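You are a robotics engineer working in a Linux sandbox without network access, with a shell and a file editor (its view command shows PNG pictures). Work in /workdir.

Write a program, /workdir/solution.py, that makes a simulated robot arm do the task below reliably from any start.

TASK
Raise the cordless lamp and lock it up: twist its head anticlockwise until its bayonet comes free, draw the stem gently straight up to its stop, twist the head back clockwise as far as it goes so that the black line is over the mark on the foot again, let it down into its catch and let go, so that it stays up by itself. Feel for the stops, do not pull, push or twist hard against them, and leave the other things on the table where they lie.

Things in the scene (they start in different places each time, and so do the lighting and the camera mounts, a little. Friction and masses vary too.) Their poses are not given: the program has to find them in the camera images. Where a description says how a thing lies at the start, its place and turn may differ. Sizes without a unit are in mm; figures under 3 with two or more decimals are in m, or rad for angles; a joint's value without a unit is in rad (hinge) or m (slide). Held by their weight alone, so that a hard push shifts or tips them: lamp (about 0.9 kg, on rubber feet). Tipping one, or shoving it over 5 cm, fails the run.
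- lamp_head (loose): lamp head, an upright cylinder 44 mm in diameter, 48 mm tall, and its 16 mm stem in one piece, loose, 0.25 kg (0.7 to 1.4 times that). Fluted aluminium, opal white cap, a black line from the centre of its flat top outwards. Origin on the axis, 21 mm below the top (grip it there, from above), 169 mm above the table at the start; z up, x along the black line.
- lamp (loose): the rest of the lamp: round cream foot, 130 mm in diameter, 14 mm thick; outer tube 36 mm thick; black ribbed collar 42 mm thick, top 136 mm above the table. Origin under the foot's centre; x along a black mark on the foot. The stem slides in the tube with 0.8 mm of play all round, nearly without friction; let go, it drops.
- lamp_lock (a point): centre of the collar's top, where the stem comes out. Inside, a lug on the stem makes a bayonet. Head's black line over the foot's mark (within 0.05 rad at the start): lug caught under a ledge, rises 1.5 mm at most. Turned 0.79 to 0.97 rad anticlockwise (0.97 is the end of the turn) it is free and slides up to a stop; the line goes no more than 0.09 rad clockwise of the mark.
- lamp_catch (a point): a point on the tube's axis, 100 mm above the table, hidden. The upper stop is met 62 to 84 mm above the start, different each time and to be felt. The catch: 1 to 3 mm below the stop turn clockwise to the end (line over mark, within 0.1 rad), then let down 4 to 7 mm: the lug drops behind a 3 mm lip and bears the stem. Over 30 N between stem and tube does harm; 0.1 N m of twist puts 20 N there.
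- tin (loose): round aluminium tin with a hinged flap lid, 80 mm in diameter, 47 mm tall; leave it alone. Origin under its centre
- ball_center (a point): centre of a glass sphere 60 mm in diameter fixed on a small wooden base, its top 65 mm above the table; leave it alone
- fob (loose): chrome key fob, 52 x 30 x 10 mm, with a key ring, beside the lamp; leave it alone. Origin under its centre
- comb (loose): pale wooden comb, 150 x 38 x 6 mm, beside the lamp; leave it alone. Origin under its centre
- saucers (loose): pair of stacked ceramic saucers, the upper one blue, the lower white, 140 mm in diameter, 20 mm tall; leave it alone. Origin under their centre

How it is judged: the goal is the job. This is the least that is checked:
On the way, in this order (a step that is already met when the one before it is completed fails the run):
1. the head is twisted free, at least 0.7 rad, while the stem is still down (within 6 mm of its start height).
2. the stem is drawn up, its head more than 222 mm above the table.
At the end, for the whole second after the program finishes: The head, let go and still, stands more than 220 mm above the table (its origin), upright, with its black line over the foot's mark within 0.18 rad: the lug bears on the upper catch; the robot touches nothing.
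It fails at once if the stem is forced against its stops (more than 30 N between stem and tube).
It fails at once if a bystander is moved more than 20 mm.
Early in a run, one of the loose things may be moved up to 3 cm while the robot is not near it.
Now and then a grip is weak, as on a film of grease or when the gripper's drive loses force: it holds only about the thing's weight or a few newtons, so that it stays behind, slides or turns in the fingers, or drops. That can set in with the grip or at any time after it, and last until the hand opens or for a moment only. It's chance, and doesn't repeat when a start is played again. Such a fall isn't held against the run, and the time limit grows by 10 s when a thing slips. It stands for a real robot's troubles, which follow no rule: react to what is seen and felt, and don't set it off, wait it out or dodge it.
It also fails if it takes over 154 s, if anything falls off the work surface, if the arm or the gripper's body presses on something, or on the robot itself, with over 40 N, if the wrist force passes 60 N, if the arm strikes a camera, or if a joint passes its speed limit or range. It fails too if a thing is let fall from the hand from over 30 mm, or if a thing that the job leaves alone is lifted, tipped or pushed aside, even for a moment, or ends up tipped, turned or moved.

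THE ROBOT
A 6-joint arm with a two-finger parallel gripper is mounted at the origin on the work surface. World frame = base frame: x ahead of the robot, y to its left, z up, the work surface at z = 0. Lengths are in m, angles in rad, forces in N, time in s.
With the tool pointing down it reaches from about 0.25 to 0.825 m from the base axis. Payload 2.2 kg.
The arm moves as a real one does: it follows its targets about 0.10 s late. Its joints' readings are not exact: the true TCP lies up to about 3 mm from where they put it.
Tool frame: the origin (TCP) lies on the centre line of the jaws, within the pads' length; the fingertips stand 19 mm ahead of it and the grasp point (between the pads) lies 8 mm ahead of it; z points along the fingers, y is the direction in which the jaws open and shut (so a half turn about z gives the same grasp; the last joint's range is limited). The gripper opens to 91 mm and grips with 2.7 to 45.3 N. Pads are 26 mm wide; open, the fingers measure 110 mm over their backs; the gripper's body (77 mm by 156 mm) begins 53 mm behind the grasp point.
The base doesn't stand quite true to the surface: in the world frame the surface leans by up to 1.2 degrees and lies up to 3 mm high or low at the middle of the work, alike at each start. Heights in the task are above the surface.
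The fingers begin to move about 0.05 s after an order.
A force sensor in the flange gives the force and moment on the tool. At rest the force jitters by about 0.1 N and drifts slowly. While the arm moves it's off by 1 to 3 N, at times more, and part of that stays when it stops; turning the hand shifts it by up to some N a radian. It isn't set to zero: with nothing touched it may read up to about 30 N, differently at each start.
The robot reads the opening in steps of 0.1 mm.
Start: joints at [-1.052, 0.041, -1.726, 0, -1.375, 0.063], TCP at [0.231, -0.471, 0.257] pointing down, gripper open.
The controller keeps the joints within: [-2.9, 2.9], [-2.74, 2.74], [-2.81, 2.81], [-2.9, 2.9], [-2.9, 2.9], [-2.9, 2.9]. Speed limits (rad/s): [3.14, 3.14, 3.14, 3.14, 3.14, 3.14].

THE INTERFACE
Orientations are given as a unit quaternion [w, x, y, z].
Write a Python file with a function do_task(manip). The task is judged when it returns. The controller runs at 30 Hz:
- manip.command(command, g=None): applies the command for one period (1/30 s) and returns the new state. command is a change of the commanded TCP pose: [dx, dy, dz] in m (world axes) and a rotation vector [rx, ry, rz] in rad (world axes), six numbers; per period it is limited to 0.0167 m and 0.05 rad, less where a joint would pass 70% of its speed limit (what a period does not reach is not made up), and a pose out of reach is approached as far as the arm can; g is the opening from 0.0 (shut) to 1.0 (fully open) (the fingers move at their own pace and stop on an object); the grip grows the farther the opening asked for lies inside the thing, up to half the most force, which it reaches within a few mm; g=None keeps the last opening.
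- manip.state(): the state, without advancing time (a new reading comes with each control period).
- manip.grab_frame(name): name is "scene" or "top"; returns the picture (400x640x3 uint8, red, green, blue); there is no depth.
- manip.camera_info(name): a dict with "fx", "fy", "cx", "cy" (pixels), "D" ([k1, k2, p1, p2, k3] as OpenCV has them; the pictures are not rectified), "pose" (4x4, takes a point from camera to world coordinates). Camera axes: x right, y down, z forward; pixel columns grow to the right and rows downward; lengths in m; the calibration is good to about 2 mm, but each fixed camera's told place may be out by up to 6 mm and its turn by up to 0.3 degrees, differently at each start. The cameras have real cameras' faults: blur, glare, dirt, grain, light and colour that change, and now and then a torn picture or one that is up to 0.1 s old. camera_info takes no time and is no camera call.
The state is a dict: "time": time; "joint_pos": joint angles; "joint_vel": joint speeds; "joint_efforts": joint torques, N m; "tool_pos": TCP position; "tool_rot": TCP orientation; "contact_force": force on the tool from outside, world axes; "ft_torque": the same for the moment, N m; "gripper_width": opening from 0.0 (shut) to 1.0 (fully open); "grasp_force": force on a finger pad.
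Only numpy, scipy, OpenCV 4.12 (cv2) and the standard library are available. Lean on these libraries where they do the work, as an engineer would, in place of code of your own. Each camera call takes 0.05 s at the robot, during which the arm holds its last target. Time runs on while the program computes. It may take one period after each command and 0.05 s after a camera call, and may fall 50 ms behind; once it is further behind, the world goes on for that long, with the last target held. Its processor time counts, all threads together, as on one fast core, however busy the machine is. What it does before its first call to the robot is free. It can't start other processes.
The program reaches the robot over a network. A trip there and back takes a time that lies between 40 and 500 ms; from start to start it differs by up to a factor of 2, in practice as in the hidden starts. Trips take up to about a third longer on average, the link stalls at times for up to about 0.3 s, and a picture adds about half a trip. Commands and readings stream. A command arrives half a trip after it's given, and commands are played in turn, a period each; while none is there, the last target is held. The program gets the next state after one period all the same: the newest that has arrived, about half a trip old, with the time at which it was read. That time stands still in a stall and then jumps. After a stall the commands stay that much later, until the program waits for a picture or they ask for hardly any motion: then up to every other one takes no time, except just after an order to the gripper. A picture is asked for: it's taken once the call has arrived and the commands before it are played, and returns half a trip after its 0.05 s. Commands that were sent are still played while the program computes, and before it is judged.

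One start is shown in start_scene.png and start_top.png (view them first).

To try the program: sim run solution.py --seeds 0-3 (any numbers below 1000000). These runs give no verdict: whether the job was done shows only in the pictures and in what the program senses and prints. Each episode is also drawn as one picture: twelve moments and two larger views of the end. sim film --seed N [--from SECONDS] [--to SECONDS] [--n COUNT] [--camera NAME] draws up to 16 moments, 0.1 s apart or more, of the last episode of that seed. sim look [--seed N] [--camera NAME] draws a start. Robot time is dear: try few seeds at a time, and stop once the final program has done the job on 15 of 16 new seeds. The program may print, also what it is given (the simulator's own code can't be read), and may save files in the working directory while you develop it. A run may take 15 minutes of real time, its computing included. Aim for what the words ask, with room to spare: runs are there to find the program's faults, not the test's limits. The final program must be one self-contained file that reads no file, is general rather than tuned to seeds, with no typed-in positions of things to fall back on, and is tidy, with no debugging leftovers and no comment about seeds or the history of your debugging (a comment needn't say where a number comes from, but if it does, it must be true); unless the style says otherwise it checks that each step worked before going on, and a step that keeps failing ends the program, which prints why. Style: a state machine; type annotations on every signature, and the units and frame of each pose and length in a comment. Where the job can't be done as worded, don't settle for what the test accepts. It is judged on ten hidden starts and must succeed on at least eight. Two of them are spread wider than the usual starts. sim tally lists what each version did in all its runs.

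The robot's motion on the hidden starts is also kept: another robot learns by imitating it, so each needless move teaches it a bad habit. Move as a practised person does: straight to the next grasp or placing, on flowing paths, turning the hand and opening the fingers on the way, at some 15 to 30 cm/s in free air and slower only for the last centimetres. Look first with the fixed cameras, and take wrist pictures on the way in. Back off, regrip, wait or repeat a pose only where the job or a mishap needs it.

View /workdir/start_scene.png

View /workdir/start_top.png

```bash
cd /workdir; ls -la; sim --help; sim run --help; sim look --help; sim film --help; python3 -V; nproc
```

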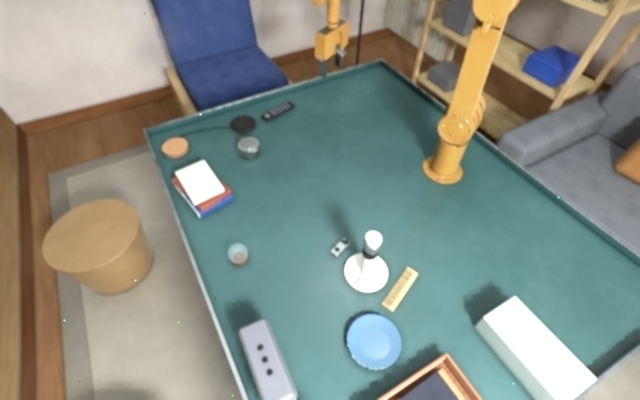

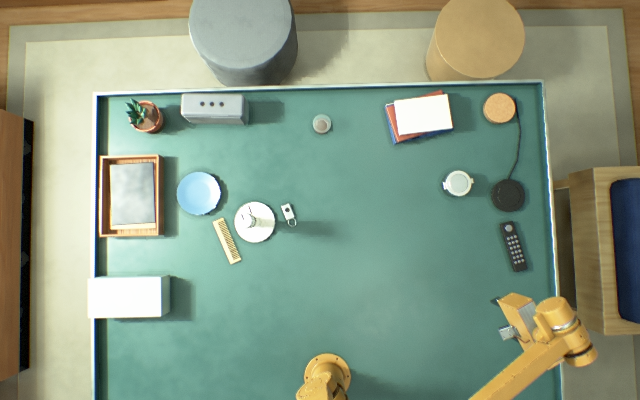

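```text
total 600
drwxr-xr-x  3 agent agent   4096 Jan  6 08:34 .
drwxr-xr-x 23 root  root    4096 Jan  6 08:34 ..
drwxr-xr-x  2 agent agent   4096 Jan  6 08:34 pics
-rw-r--r--  1 agent agent 280117 Jan  1  1970 start_scene.png
-rw-r--r--  1 agent agent 317890 Jan  1  1970 start_top.png
usage: sim [-h] {run,look,film,tally} ...

positional arguments:
  {run,look,film,tally}

options:
  -h, --help            show this help message and exit
usage: sim run [-h] [--seeds SEEDS] [--film] program

positional arguments:
  program

options:
  -h, --help     show this help message and exit
  --seeds SEEDS
  --film
usage: sim look [-h] [--seed SEED] [--camera CAMERA]

options:
  -h, --help       show this help message and exit
  --seed SEED
  --camera CAMERA
usage: sim film [-h] [--seed SEED] [--from START] [--to STOP] [--n N]
                [--camera CAMERA]

options:
  -h, --help       show this help message and exit
  --seed SEED
  --from START
  --to STOP
  --n N
  --camera CAMERA
Python 3.13.15
4
```

```bash
cd /workdir; mkdir -p d; cat > probe.py <<'E'
import numpy as np, cv2, pickle, time, os
def do_task(manip):
    s=manip.state(); print(s)
    out={}
    for n in ('scene','top'):
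        out[n+'_i']=manip.camera_info(n); print(out[n+'_i'])
        out[n]=[]
    for k in range(3):
        for n in ('scene','top'):
            out[n].append(manip.grab_frame(n)); print(manip.state()['time'])
    i=len([f for f in os.listdir('/workdir/d') if f.endswith('.pkl')])
    pickle.dump(out,open('/workdir/d/p%d_%d.pkl'%(int(time.time()),int(abs(out['top_i']['pose'][0][3])*1e6)),'wb'))
E
time sim run probe.py --seeds 0; ls d pics; sim look --seed 1; ls pics; sim tally
```

```text
seed 0: ran (6.27 s)
  peaks (forces smoothed over 0.04 s; joint_speed as a share of its limit): {'wrist_N': 0.02, 'joint_speed': 0.0}
  printed:
    {'time': 0.0, 'joint_pos': array([-1.05241188e+00,  4.16315428e-02, -1.72704506e+00,  1.30358532e-04,
           -1.37458722e+00,  6.25864013e-02]), 'joint_vel': array([ 4.96566299e-04, -1.92514136e-04, -6.32793940e-04, -3.32470296e-04,
           -1.04658700e-03, -9.15604723e-05]), 'joint_efforts': array([ 8.47588638e-02, -1.39040363e+01,  1.27187203e+01, -4.47077216e-01,
           -4.01142721e-02,  2.13944446e-03]), 'tool_pos': array([ 0.23093672, -0.47106163,  0.25664479]), 'tool_rot': array([-4.53111923e-04,  8.48573834e-01, -5.29076315e-01, -7.04961907e-04]), 'contact_force': array([  3.6980653 ,   6.42033451, -10.71021356]), 'ft_torque': array([ 0.19914057, -0.02511425,  0.05459196]), 'grasp_force': 0.0, 'gripper_width': 0.9992991677617171}
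    {'fx': 354.7666666666667, 'fy': 354.7666666666667, 'cx': 319.5, 'cy': 199.5, 'D': array([-0.05,  0.06,  0.  ,  0.  ,  0.  ]), 'pose': array([[-0.88087713,  0.36708725, -0.29883513,  0.88794518],
           [ 0.47334193,  0.6854016 , -0.55332817,  0.6224845 ],
           [ 0.00170236, -0.62886533, -0.77751238,  0.98530343],
           [ 0.        ,  0.        ,  0.        ,  1.        ]])}
    {'fx': 385.92777777777775, 'fy': 385.7611111111111, 'cx': 319.6722222222222, 'cy': 204.13333333333333, 'D': array([-7.390e-03, -5.318e-02, -5.800e-04,  2.000e-05,  3.621e-02]), 'pose': array([[-7.35797694e-03, -9.96532978e-01,  8.28726987e-02,
             4.73372100e-01],
           [-9.99891783e-01,  6.27629419e-03, -1.33053051e-02,
            -1.03339777e-03],
           [ 1.27390419e-02, -8.29616305e-02, -9.96471317e-01,
             1.25606095e+00],
           [ 0.00000000e+00,  0.00000000e+00,  0.00000000e+00,
             1.00000000e+00]])}
    0.5917
    1.425
    2.2333
    3.0917
    3.8917
    4.6917
1 run
d:
p1799224818_473372.pkl

pics:
picture: /workdir/pics/look_1.png
look_1.png
version 1, probe.py: 1 runs, on seeds 0; peak wrist force 0 N, highest fall 0 mm, largest shift of a thing to be left alone 0 mm
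The program as it stands hasn't run.

real	0m7.045s
user	0m0.059s
sys	0m0.008s
```

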